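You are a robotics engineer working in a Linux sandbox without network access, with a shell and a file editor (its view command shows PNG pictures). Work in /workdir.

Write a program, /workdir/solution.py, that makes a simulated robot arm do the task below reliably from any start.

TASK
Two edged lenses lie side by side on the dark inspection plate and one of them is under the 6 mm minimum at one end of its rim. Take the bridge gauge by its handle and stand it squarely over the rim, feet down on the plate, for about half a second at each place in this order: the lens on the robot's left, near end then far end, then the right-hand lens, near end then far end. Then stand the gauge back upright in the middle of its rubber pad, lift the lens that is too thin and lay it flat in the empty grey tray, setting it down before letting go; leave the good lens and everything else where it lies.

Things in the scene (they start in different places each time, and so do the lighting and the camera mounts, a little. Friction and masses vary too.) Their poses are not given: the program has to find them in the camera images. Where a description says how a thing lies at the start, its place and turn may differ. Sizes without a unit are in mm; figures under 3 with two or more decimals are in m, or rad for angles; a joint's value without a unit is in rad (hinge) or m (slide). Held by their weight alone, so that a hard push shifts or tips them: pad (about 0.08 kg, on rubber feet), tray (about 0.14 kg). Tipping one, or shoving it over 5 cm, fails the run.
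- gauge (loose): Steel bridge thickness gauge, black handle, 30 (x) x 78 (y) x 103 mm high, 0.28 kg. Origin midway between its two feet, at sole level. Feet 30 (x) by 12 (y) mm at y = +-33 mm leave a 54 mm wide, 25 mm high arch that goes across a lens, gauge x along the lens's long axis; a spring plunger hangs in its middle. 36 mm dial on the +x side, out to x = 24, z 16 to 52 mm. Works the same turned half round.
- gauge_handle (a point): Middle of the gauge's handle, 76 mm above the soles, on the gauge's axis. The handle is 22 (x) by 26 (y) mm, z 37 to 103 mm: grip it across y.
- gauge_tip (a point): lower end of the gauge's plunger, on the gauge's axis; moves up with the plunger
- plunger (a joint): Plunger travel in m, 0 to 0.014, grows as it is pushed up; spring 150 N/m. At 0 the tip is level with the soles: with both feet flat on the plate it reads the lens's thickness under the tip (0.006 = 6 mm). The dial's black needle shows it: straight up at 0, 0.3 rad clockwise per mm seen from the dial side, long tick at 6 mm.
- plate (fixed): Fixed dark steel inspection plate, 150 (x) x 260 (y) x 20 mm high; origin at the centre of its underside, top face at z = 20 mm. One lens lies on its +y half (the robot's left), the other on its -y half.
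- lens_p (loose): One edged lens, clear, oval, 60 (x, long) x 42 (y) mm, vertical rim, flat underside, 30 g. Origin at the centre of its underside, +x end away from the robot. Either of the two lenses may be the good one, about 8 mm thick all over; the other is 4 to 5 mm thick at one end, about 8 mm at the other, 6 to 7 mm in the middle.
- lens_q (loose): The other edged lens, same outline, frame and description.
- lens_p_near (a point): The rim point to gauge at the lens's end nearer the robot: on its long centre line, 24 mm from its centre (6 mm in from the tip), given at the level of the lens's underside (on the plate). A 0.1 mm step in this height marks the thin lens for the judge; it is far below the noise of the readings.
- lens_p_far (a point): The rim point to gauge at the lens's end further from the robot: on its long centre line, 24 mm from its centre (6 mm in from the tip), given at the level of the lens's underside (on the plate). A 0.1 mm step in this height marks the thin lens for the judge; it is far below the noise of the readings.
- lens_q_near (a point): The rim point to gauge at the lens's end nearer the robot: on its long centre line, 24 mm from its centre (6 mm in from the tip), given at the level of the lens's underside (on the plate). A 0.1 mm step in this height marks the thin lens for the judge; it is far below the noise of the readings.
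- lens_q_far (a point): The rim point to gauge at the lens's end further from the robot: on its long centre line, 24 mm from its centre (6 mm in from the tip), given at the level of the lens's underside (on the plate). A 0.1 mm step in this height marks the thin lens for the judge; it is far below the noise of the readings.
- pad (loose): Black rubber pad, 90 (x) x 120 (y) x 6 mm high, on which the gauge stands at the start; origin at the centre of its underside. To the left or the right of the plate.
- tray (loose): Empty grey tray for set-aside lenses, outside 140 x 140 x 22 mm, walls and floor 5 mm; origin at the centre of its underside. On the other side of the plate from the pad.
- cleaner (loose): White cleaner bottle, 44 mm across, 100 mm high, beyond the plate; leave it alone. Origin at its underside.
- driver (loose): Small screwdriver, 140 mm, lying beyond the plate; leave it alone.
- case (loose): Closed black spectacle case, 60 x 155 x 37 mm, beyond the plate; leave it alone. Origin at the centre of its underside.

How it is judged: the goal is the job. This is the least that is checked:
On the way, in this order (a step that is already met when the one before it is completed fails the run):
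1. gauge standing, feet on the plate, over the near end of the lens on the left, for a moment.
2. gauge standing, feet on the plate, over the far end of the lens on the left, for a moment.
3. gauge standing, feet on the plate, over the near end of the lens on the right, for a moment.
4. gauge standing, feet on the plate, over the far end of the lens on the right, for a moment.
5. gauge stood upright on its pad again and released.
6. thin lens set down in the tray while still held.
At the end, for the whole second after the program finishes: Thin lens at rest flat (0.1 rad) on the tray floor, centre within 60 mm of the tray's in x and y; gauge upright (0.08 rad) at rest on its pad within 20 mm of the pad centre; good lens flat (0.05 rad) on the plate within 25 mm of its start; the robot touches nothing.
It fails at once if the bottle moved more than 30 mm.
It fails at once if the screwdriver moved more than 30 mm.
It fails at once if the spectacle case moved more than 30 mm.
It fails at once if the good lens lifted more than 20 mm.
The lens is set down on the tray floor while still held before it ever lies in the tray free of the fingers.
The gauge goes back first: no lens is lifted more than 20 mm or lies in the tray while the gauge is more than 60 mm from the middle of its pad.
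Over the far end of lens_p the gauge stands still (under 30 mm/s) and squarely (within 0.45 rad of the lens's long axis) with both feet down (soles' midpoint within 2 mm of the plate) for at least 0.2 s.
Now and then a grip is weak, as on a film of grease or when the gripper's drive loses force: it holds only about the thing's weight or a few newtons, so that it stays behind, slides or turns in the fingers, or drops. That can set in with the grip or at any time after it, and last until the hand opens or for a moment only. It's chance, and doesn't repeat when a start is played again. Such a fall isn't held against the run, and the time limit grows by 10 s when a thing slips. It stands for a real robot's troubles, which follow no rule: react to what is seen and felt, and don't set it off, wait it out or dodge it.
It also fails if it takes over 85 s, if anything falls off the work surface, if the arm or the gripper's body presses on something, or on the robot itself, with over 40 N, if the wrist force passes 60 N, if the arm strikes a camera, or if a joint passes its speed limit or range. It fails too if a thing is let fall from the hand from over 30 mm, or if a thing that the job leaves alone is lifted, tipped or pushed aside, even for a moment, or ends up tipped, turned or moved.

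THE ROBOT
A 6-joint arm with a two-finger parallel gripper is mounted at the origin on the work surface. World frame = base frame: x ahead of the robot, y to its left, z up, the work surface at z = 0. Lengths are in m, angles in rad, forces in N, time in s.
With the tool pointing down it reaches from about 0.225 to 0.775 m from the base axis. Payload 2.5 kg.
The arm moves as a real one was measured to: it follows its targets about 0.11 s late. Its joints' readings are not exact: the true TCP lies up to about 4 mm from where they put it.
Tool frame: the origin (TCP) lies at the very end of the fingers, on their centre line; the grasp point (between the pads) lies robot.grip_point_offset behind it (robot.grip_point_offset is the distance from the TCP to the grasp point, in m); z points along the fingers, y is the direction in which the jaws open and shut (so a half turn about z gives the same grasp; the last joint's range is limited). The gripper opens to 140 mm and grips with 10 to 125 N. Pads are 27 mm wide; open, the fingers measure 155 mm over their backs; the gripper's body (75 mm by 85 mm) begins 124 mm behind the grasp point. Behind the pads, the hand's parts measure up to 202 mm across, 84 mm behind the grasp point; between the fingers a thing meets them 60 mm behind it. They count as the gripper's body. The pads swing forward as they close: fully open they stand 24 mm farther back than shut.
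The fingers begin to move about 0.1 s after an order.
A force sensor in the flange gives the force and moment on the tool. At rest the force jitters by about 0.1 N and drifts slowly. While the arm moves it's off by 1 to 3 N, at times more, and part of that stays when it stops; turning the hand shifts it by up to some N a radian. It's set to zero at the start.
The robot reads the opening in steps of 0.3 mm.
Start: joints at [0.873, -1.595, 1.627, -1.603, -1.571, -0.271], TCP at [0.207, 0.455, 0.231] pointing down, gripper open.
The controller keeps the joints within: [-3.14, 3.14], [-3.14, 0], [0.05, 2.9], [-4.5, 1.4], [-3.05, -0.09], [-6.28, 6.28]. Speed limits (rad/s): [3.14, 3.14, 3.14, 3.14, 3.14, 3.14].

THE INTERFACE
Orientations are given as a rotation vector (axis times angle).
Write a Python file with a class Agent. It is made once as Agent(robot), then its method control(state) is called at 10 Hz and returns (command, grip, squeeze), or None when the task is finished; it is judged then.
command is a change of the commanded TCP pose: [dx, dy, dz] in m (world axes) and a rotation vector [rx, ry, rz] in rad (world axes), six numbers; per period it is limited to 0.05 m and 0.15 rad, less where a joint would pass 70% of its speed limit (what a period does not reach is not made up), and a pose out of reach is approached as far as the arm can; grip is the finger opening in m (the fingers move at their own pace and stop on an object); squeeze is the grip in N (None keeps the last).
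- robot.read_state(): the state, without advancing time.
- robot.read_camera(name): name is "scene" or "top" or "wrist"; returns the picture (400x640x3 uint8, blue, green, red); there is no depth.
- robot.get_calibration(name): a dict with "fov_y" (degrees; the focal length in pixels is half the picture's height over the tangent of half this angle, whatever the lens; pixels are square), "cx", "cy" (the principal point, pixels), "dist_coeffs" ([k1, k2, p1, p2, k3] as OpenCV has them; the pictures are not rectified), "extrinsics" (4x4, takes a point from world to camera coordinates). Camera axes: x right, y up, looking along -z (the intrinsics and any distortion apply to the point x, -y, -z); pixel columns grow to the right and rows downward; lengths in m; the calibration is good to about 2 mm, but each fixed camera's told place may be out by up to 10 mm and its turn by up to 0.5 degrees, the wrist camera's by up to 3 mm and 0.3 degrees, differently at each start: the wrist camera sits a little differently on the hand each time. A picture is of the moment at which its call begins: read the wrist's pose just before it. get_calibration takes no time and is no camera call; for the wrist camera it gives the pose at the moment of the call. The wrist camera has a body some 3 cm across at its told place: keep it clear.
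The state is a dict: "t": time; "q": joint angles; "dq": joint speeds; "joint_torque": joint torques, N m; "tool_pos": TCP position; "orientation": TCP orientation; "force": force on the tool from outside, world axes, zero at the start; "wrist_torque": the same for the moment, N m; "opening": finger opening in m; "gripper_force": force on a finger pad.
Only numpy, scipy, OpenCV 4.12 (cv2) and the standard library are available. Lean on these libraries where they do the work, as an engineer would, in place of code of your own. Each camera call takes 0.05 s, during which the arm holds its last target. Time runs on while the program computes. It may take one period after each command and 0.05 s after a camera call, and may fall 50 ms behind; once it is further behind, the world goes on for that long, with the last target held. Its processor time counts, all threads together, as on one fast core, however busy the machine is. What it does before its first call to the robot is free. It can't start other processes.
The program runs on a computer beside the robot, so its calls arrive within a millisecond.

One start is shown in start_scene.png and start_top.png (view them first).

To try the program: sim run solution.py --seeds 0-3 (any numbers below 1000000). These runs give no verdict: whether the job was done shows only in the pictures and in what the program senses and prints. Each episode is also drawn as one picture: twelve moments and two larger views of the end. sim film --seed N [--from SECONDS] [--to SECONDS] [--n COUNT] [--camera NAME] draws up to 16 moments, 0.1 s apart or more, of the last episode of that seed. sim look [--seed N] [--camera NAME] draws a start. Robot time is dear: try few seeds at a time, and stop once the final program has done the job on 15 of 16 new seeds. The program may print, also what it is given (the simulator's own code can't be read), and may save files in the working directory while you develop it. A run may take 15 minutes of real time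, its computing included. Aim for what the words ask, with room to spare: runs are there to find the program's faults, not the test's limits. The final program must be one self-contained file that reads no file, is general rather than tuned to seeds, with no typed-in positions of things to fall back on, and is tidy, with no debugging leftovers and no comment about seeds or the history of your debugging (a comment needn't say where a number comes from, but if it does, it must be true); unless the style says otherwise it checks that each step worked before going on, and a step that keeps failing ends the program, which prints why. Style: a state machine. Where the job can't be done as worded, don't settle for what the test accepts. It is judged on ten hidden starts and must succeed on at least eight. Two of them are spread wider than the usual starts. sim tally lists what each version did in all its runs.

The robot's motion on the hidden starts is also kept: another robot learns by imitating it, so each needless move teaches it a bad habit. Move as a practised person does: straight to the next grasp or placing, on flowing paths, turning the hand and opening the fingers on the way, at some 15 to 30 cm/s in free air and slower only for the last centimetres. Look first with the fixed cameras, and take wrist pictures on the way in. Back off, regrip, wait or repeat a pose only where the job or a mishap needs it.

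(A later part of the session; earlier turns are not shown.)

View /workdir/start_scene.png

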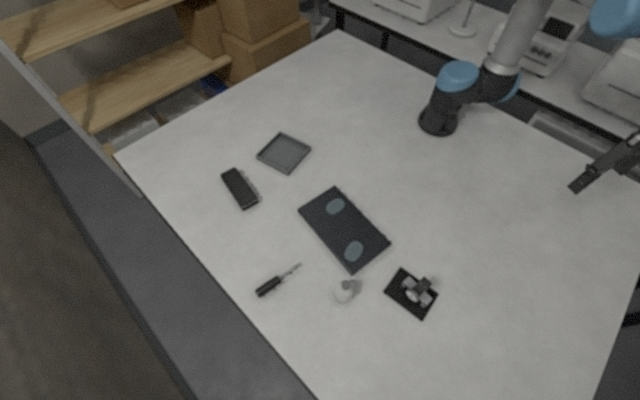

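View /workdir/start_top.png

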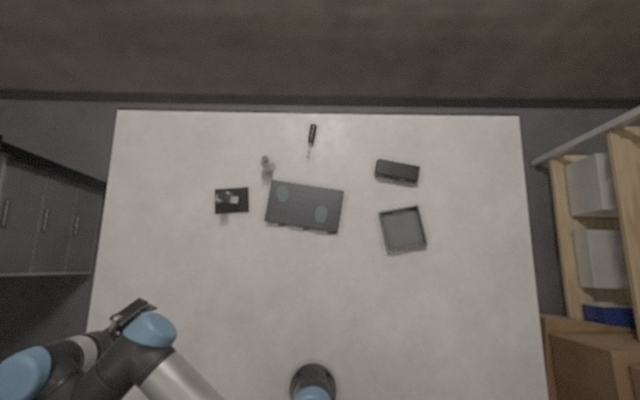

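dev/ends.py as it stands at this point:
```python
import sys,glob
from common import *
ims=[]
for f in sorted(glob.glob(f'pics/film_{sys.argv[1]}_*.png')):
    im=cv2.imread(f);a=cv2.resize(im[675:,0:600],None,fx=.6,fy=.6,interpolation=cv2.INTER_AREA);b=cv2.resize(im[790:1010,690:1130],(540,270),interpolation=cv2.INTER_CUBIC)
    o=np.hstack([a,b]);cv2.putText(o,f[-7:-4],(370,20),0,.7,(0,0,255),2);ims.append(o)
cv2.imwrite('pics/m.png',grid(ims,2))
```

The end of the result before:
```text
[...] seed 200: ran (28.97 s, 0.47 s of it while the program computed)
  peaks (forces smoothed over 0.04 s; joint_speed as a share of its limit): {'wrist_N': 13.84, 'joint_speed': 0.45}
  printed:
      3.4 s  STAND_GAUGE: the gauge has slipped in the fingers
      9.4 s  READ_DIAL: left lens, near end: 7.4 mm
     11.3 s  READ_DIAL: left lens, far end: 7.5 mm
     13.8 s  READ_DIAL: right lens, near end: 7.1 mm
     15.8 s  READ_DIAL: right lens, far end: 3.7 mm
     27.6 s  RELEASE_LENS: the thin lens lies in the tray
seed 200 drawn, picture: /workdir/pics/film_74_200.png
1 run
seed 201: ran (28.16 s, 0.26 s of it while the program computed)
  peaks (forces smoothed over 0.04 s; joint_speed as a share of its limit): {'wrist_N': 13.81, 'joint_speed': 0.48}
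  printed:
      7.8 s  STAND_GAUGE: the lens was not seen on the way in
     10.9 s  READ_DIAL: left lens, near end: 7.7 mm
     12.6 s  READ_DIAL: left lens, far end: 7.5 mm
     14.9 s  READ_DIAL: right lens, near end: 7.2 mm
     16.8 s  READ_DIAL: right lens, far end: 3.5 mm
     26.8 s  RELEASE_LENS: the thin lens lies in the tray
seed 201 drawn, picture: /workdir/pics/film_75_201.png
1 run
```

```bash
cd /workdir; sim film --seed 200 --from 2.8 --to 5.8 --n 16 --camera wrist
```

```text
picture: /workdir/pics/part_5_200.png
```

View /workdir/pics/part_5_200.png

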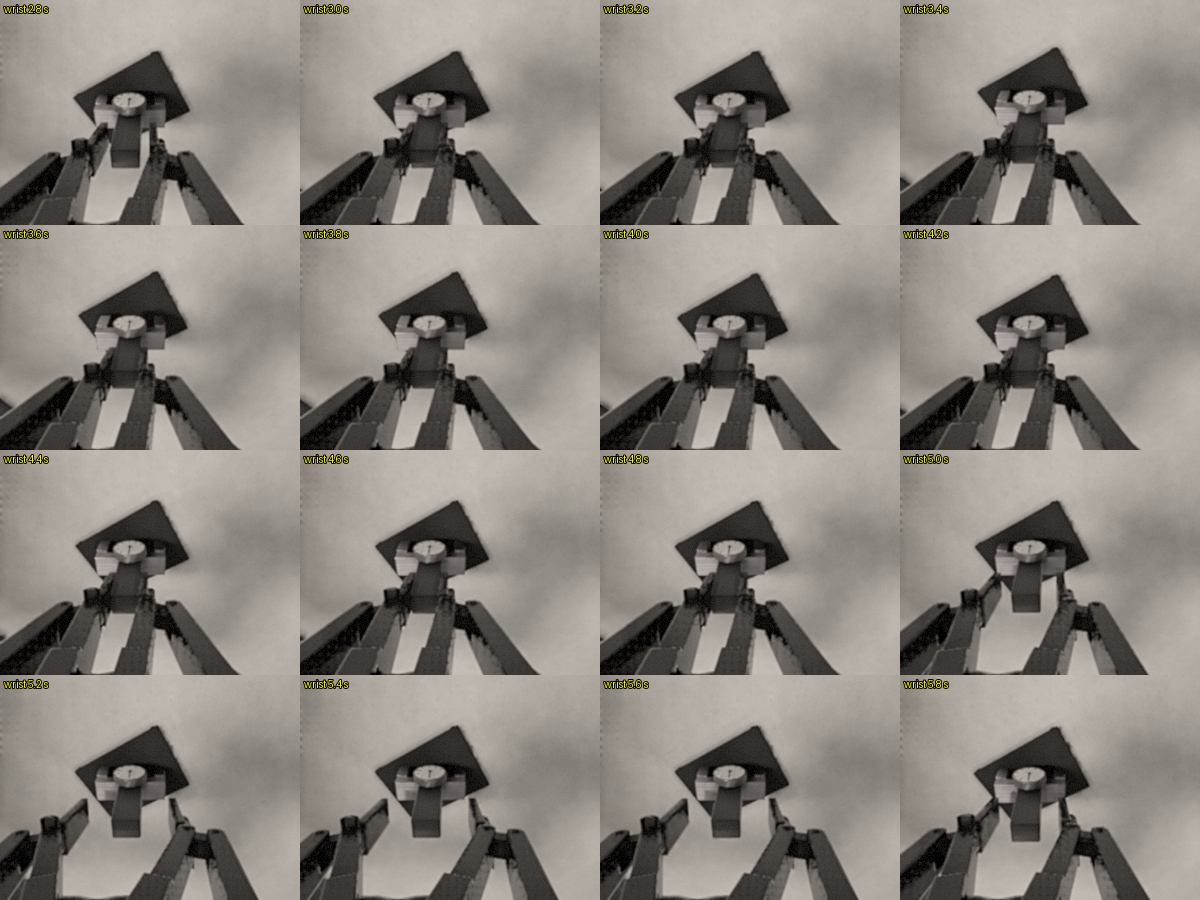

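```bash
cd /workdir; sim run solution.py --seeds 300-307
```

```text
seed 300: ran (23.53 s, 0.33 s of it while the program computed)
  peaks (forces smoothed over 0.04 s; joint_speed as a share of its limit): {'wrist_N': 19.12, 'joint_speed': 0.29}
  printed:
      5.7 s  READ_DIAL: left lens, near end: 7.5 mm
      7.6 s  READ_DIAL: left lens, far end: 4.0 mm
     10.0 s  READ_DIAL: right lens, near end: 7.7 mm
     11.7 s  READ_DIAL: right lens, far end: 7.6 mm
     22.2 s  RELEASE_LENS: the thin lens lies in the tray
seed 301: ran (26.83 s, 0.68 s of it while the program computed)
  peaks (forces smoothed over 0.04 s; joint_speed as a share of its limit): {'wrist_N': 24.83, 'joint_speed': 0.18}
  printed:
      3.3 s  STAND_GAUGE: the grip on the gauge has gone weak
      8.3 s  READ_DIAL: left lens, near end: 7.5 mm
     10.2 s  READ_DIAL: left lens, far end: 3.8 mm
     12.5 s  READ_DIAL: right lens, near end: 7.6 mm
     14.4 s  READ_DIAL: right lens, far end: 7.6 mm
     25.5 s  RELEASE_LENS: the thin lens lies in the tray
seed 302: ran (25.59 s, 0.34 s of it while the program computed)
  peaks (forces smoothed over 0.04 s; joint_speed as a share of its limit): {'wrist_N': 19.81, 'joint_speed': 0.49}
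  printed:
      8.1 s  READ_DIAL: left lens, near end: 7.7 mm
     10.0 s  READ_DIAL: left lens, far end: 7.6 mm
     12.3 s  READ_DIAL: right lens, near end: 7.5 mm
     14.1 s  READ_DIAL: right lens, far end: 3.9 mm
     24.2 s  RELEASE_LENS: the thin lens lies in the tray
seed 303: ran (26.62 s, 0.33 s of it while the program computed)
  peaks (forces smoothed over 0.04 s; joint_speed as a share of its limit): {'wrist_N': 17.99, 'joint_speed': 0.29}
  printed:
      7.0 s  READ_DIAL: left lens, near end: 7.1 mm
      8.9 s  READ_DIAL: left lens, far end: 3.7 mm
     11.3 s  READ_DIAL: right lens, near end: 7.3 mm
     13.4 s  READ_DIAL: right lens, far end: 7.7 mm
     25.3 s  RELEASE_LENS: the thin lens lies in the tray
seed 304: ran (33.99 s, 0.64 s of it while the program computed)
  peaks (forces smoothed over 0.04 s; joint_speed as a share of its limit): {'wrist_N': 11.15, 'joint_speed': 0.31}
  printed:
      6.8 s  STAND_GAUGE: the gauge has slipped in the fingers
     10.2 s  STAND_GAUGE: the gauge has slipped in the fingers
     14.9 s  READ_DIAL: left lens, near end: 7.7 mm
     17.0 s  READ_DIAL: left lens, far end: 7.7 mm
     19.4 s  READ_DIAL: right lens, near end: 7.3 mm
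     21.4 s  READ_DIAL: right lens, far end: 3.9 mm
     32.6 s  RELEASE_LENS: the thin lens lies in the tray
seed 305: ran (27.37 s, 0.47 s of it while the program computed)
  peaks (forces smoothed over 0.04 s; joint_speed as a share of its limit): {'wrist_N': 20.66, 'joint_speed': 0.51}
  printed:
      4.9 s  STAND_GAUGE: the grip on the gauge has gone weak
      9.8 s  READ_DIAL: left lens, near end: 7.5 mm
     11.8 s  READ_DIAL: left lens, far end: 3.7 mm
     14.1 s  READ_DIAL: right lens, near end: 7.7 mm
     16.1 s  READ_DIAL: right lens, far end: 7.6 mm
     26.0 s  RELEASE_LENS: the thin lens lies in the tray
seed 306: ran (24.07 s, 0.27 s of it while the program computed)
  peaks (forces smoothed over 0.04 s; joint_speed as a share of its limit): {'wrist_N': 17.74, 'joint_speed': 0.24}
  printed:
      6.0 s  READ_DIAL: left lens, near end: 7.5 mm
      8.0 s  READ_DIAL: left lens, far end: 3.9 mm
     10.1 s  READ_DIAL: right lens, near end: 7.7 mm
     12.2 s  READ_DIAL: right lens, far end: 7.7 mm
     22.7 s  RELEASE_LENS: the thin lens lies in the tray
seed 307: ran (24.4 s, 0.3 s of it while the program computed)
  peaks (forces smoothed over 0.04 s; joint_speed as a share of its limit): {'wrist_N': 13.78, 'joint_speed': 0.26}
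  printed:
      5.9 s  READ_DIAL: left lens, near end: 7.5 mm
      7.8 s  READ_DIAL: left lens, far end: 3.9 mm
     10.2 s  READ_DIAL: right lens, near end: 7.7 mm
     12.2 s  READ_DIAL: right lens, far end: 7.6 mm
     23.1 s  RELEASE_LENS: the thin lens lies in the tray
seed 300 drawn, picture: /workdir/pics/film_83_300.png
seed 301 drawn, picture: /workdir/pics/film_83_301.png
seed 302 drawn, picture: /workdir/pics/film_83_302.png
seed 303 drawn, picture: /workdir/pics/film_83_303.png
seed 304 drawn, picture: /workdir/pics/film_83_304.png
seed 305 drawn, picture: /workdir/pics/film_83_305.png
seed 306 drawn, picture: /workdir/pics/film_83_306.png
seed 307 drawn, picture: /workdir/pics/film_83_307.png
8 run
```

```bash
cd /workdir; python3 dev/ends.py 83; sim film --seed 304 --from 5.6 --to 11.6 --n 16 --camera wrist
```

View /workdir/pics/m.png

View /workdir/pics/part_6_304.png

```text
picture: /workdir/pics/part_6_304.png
```

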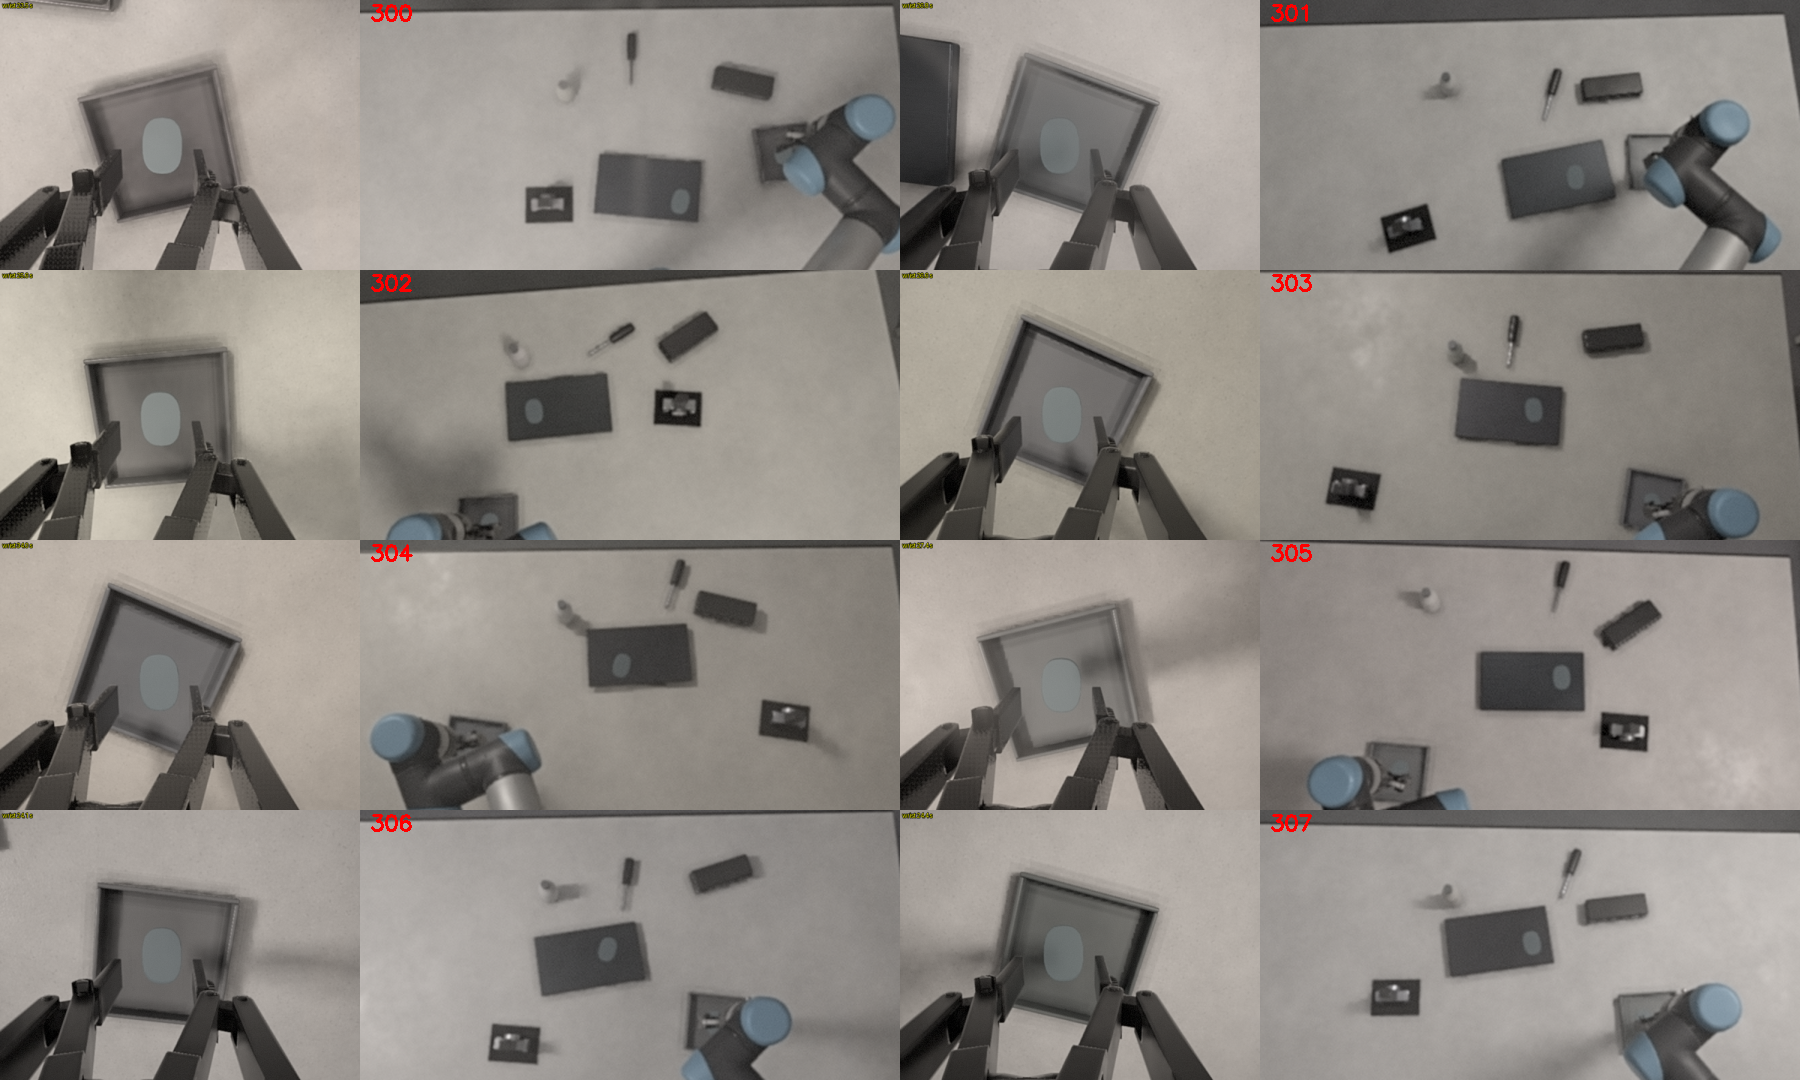

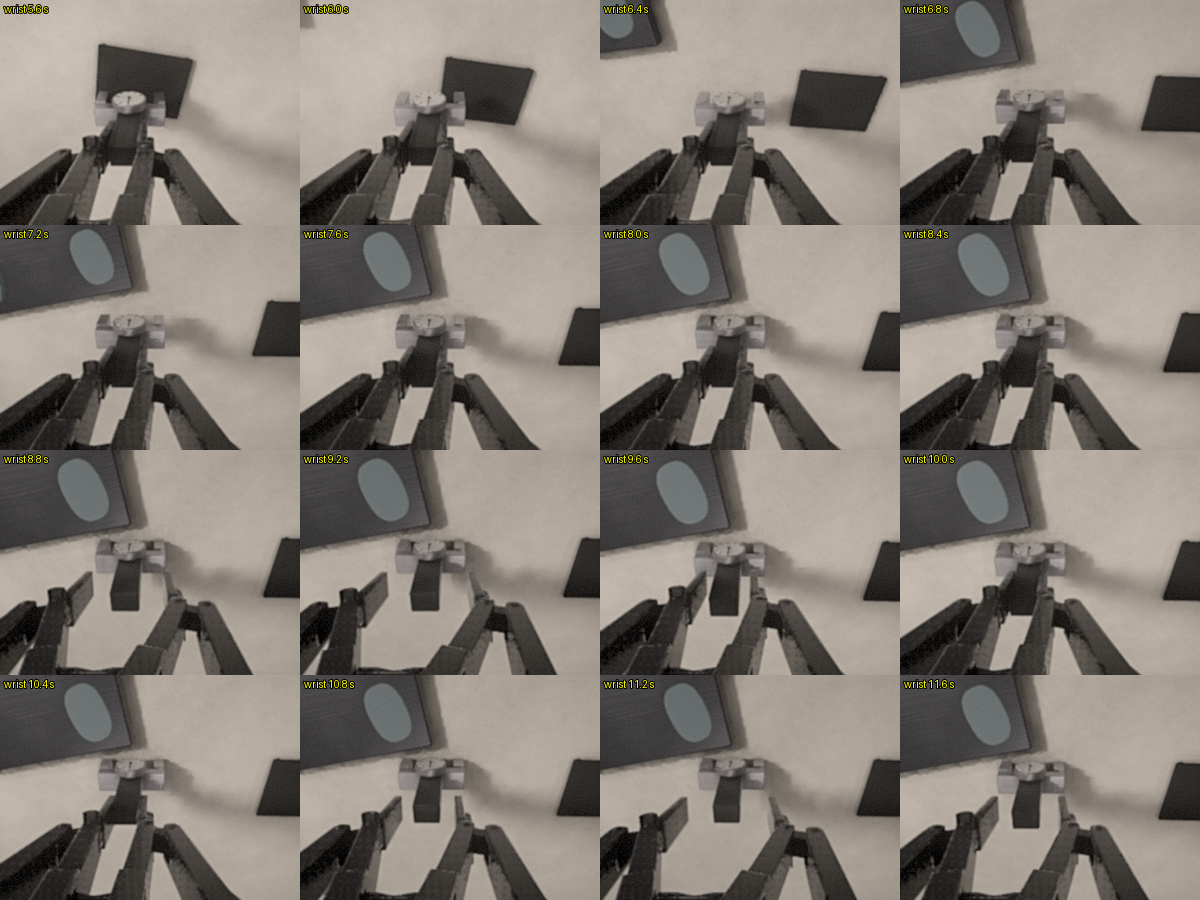

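```bash
cd /workdir; sim run solution.py --seeds 308-315 | tee /tmp/o.txt; N=$(grep -o 'film_[0-9]*' /tmp/o.txt | head -1 | cut -d_ -f2); python3 dev/ends.py $N; sim tally | tail -3
```

View /workdir/pics/m.png

```text
seed 308: ran (25.74 s, 0.29 s of it while the program computed)
  peaks (forces smoothed over 0.04 s; joint_speed as a share of its limit): {'wrist_N': 9.72, 'joint_speed': 0.47}
  printed:
      6.9 s  READ_DIAL: left lens, near end: 7.7 mm
      8.8 s  READ_DIAL: left lens, far end: 7.7 mm
     11.2 s  READ_DIAL: right lens, near end: 7.5 mm
     13.2 s  READ_DIAL: right lens, far end: 3.7 mm
     24.4 s  RELEASE_LENS: the thin lens lies in the tray
seed 309: ran (25.94 s, 0.24 s of it while the program computed)
  peaks (forces smoothed over 0.04 s; joint_speed as a share of its limit): {'wrist_N': 21.53, 'joint_speed': 0.24}
  printed:
      8.0 s  READ_DIAL: left lens, near end: 7.6 mm
      9.9 s  READ_DIAL: left lens, far end: 7.7 mm
     12.4 s  READ_DIAL: right lens, near end: 7.4 mm
     14.5 s  READ_DIAL: right lens, far end: 4.1 mm
     24.6 s  RELEASE_LENS: the thin lens lies in the tray
seed 310: ran (24.21 s, 0.31 s of it while the program computed)
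  peaks (forces smoothed over 0.04 s; joint_speed as a share of its limit): {'wrist_N': 16.93, 'joint_speed': 0.35}
  printed:
      6.0 s  READ_DIAL: left lens, near end: 7.7 mm
      8.0 s  READ_DIAL: left lens, far end: 7.9 mm
     10.1 s  READ_DIAL: right lens, near end: 7.5 mm
     12.0 s  READ_DIAL: right lens, far end: 3.9 mm
     22.9 s  RELEASE_LENS: the thin lens lies in the tray
seed 311: ran (24.57 s, 0.28 s of it while the program computed)
  peaks (forces smoothed over 0.04 s; joint_speed as a share of its limit): {'wrist_N': 13.47, 'joint_speed': 0.28}
  printed:
      6.1 s  READ_DIAL: left lens, near end: 7.6 mm
      8.0 s  READ_DIAL: left lens, far end: 7.5 mm
     10.4 s  READ_DIAL: right lens, near end: 7.3 mm
     12.2 s  READ_DIAL: right lens, far end: 3.9 mm
     23.2 s  RELEASE_LENS: the thin lens lies in the tray
seed 312: ran (23.42 s, 0.42 s of it while the program computed)
  peaks (forces smoothed over 0.04 s; joint_speed as a share of its limit): {'wrist_N': 19.22, 'joint_speed': 0.46}
  printed:
      7.5 s  READ_DIAL: left lens, near end: 7.4 mm
      9.3 s  READ_DIAL: left lens, far end: 3.8 mm
     11.5 s  READ_DIAL: right lens, near end: 7.8 mm
     13.2 s  READ_DIAL: right lens, far end: 7.8 mm
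     22.1 s  RELEASE_LENS: the thin lens lies in the tray
seed 313: ran (24.49 s, 0.24 s of it while the program computed)
  peaks (forces smoothed over 0.04 s; joint_speed as a share of its limit): {'wrist_N': 26.08, 'joint_speed': 0.26}
  printed:
      6.1 s  READ_DIAL: left lens, near end: 7.6 mm
      8.1 s  READ_DIAL: left lens, far end: 3.9 mm
     10.4 s  READ_DIAL: right lens, near end: 7.6 mm
     12.1 s  READ_DIAL: right lens, far end: 7.5 mm
     23.1 s  RELEASE_LENS: the thin lens lies in the tray
seed 314: ran (30.77 s, 0.47 s of it while the program computed)
  peaks (forces smoothed over 0.04 s; joint_speed as a share of its limit): {'wrist_N': 22.0, 'joint_speed': 0.33}
  printed:
      8.9 s  READ_DIAL: left lens, near end: 7.7 mm
     10.8 s  READ_DIAL: left lens, far end: 7.7 mm
     13.1 s  READ_DIAL: right lens, near end: 7.3 mm
     14.8 s  READ_DIAL: right lens, far end: 3.9 mm
     22.1 s  LAY_LENS: the lens has left the fingers
     29.4 s  RELEASE_LENS: the thin lens lies in the tray
seed 315: ran (28.54 s, 0.59 s of it while the program computed)
  peaks (forces smoothed over 0.04 s; joint_speed as a share of its limit): {'wrist_N': 12.15, 'joint_speed': 0.34}
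  printed:
      6.2 s  READ_DIAL: left lens, near end: 7.6 mm
      8.1 s  READ_DIAL: left lens, far end: 7.8 mm
     10.3 s  READ_DIAL: right lens, near end: 7.5 mm
     12.2 s  READ_DIAL: right lens, far end: 4.2 mm
     19.7 s  LAY_LENS: the lens has left the fingers
     27.2 s  RELEASE_LENS: the thin lens lies in the tray
seed 308 drawn, picture: /workdir/pics/film_91_308.png
seed 309 drawn, picture: /workdir/pics/film_91_309.png
seed 310 drawn, picture: /workdir/pics/film_91_310.png
seed 311 drawn, picture: /workdir/pics/film_91_311.png
seed 312 drawn, picture: /workdir/pics/film_91_312.png
seed 313 drawn, picture: /workdir/pics/film_91_313.png
seed 314 drawn, picture: /workdir/pics/film_91_314.png
seed 315 drawn, picture: /workdir/pics/film_91_315.png
8 run
version 11, solution.py: 8 runs, on seeds 200-207; peak wrist force 19 N, highest fall 0 mm, largest shift of a thing to be left alone 0 mm
version 12, solution.py as it stands: 17 runs, on seeds 200,300-315; peak wrist force 26 N, highest fall 1 mm, largest shift of a thing to be left alone 0 mm
version 13, dev/blind.py: 1 runs, on seeds 201; peak wrist force 14 N, highest fall 0 mm, largest shift of a thing to be left alone 0 mm
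```

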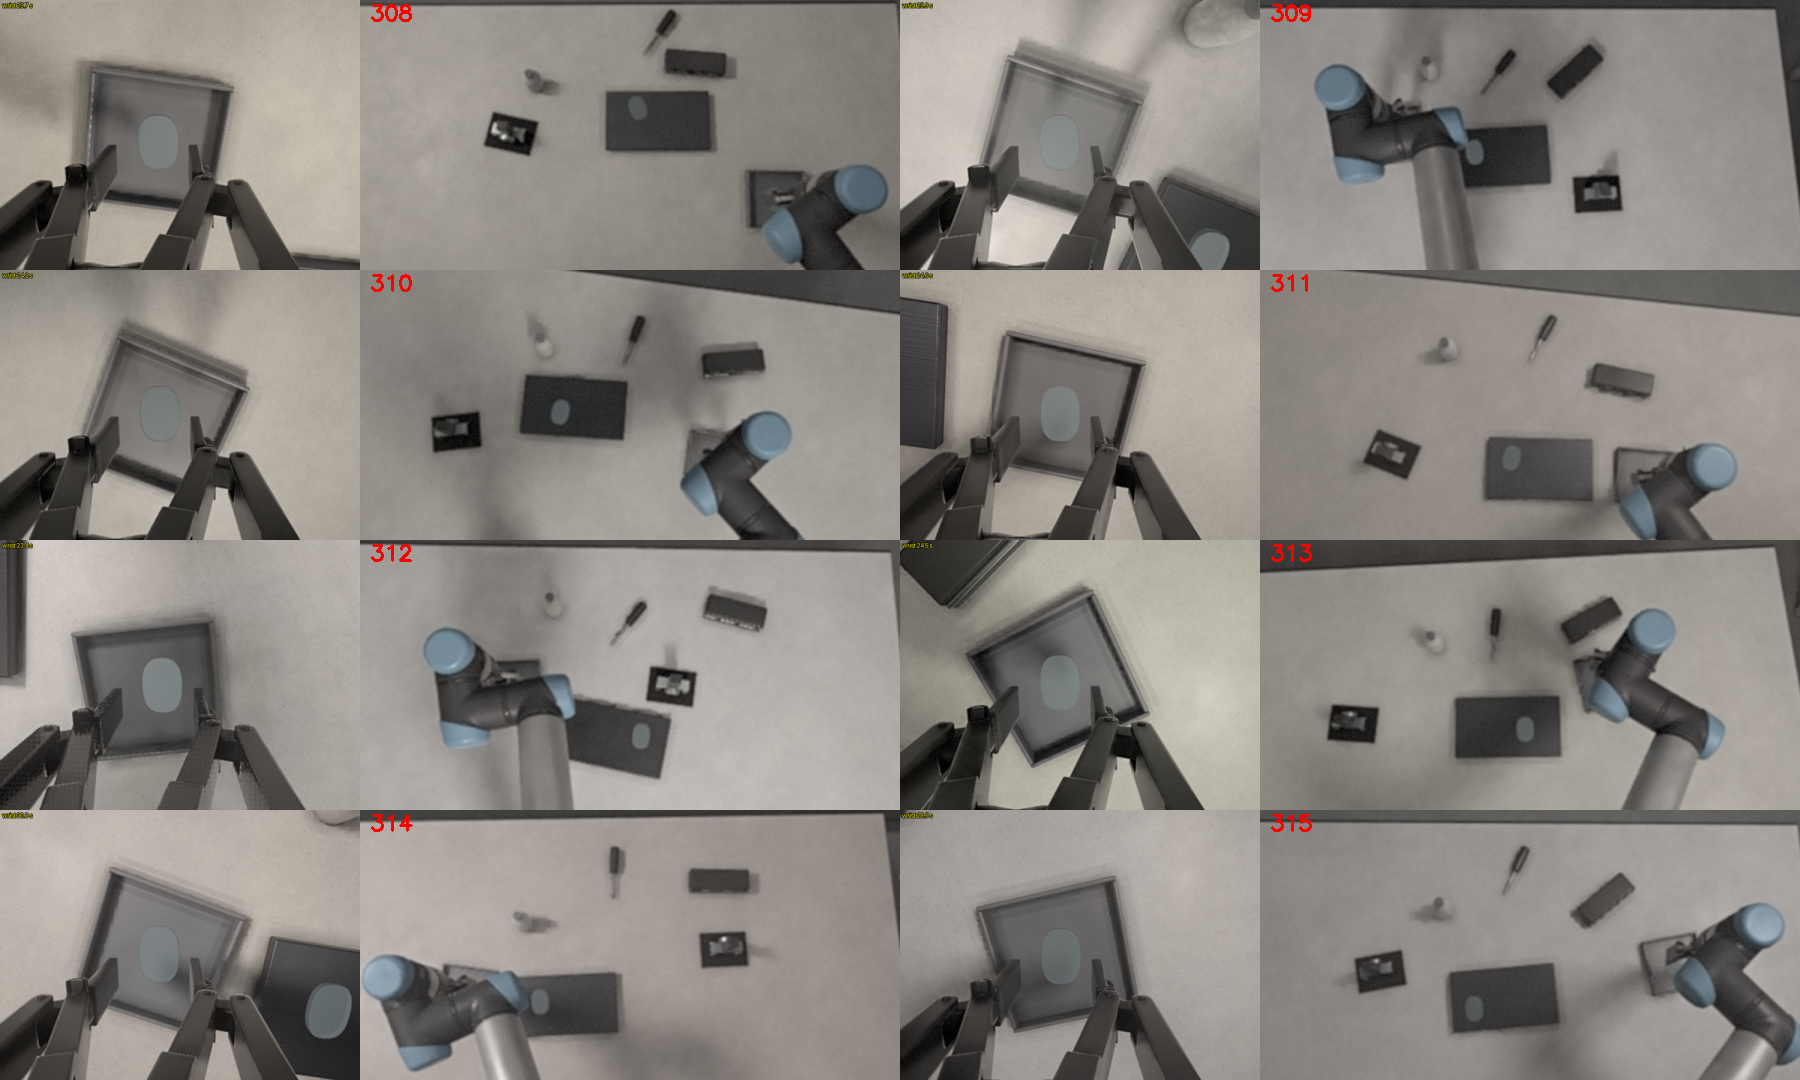

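```bash
cd /workdir; sim film --seed 314 --from 21.2 --to 27.2 --n 16 --camera wrist; sim film --seed 315 --from 18.8 --to 24.8 --n 16 --camera wrist; python3 - <<'E'
import cv2,numpy as np,glob
cv2.imwrite('pics/m.png',cv2.resize(np.hstack([cv2.imread(sorted(glob.glob(f'pics/part_*_{s}.png'))[-1]) for s in(314,315)]),None,fx=.8,fy=.8,interpolation=cv2.INTER_AREA))
E
grep -niE "seed|debug|open\(|pickle" solution.py; awk 'length>110' solution.py | wc -l
```

View /workdir/pics/m.png

```text
picture: /workdir/pics/part_7_314.png
picture: /workdir/pics/part_8_315.png
0
```

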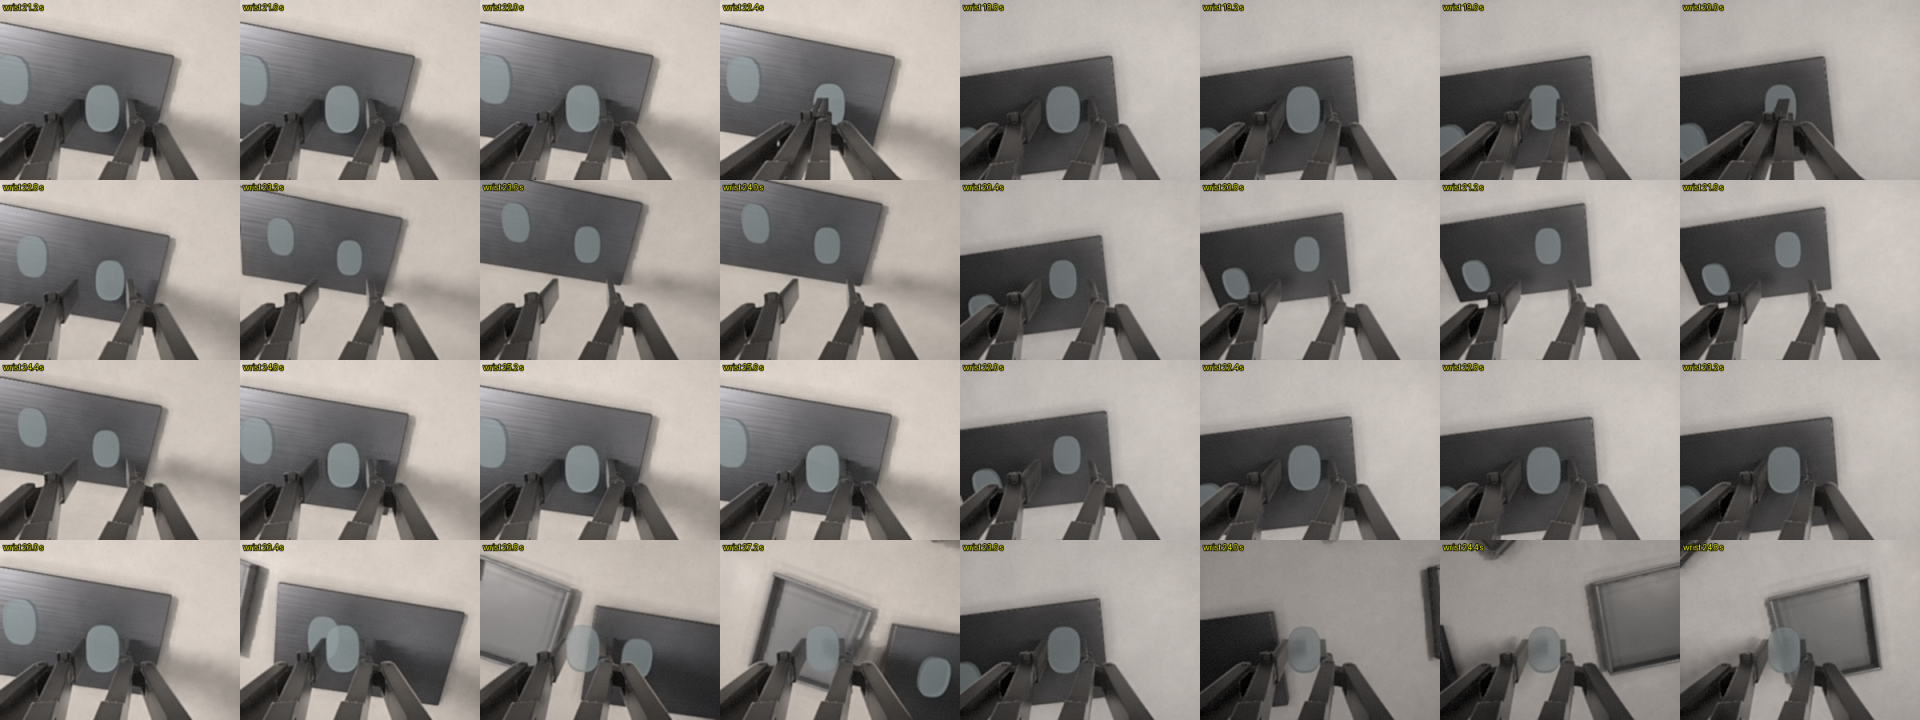

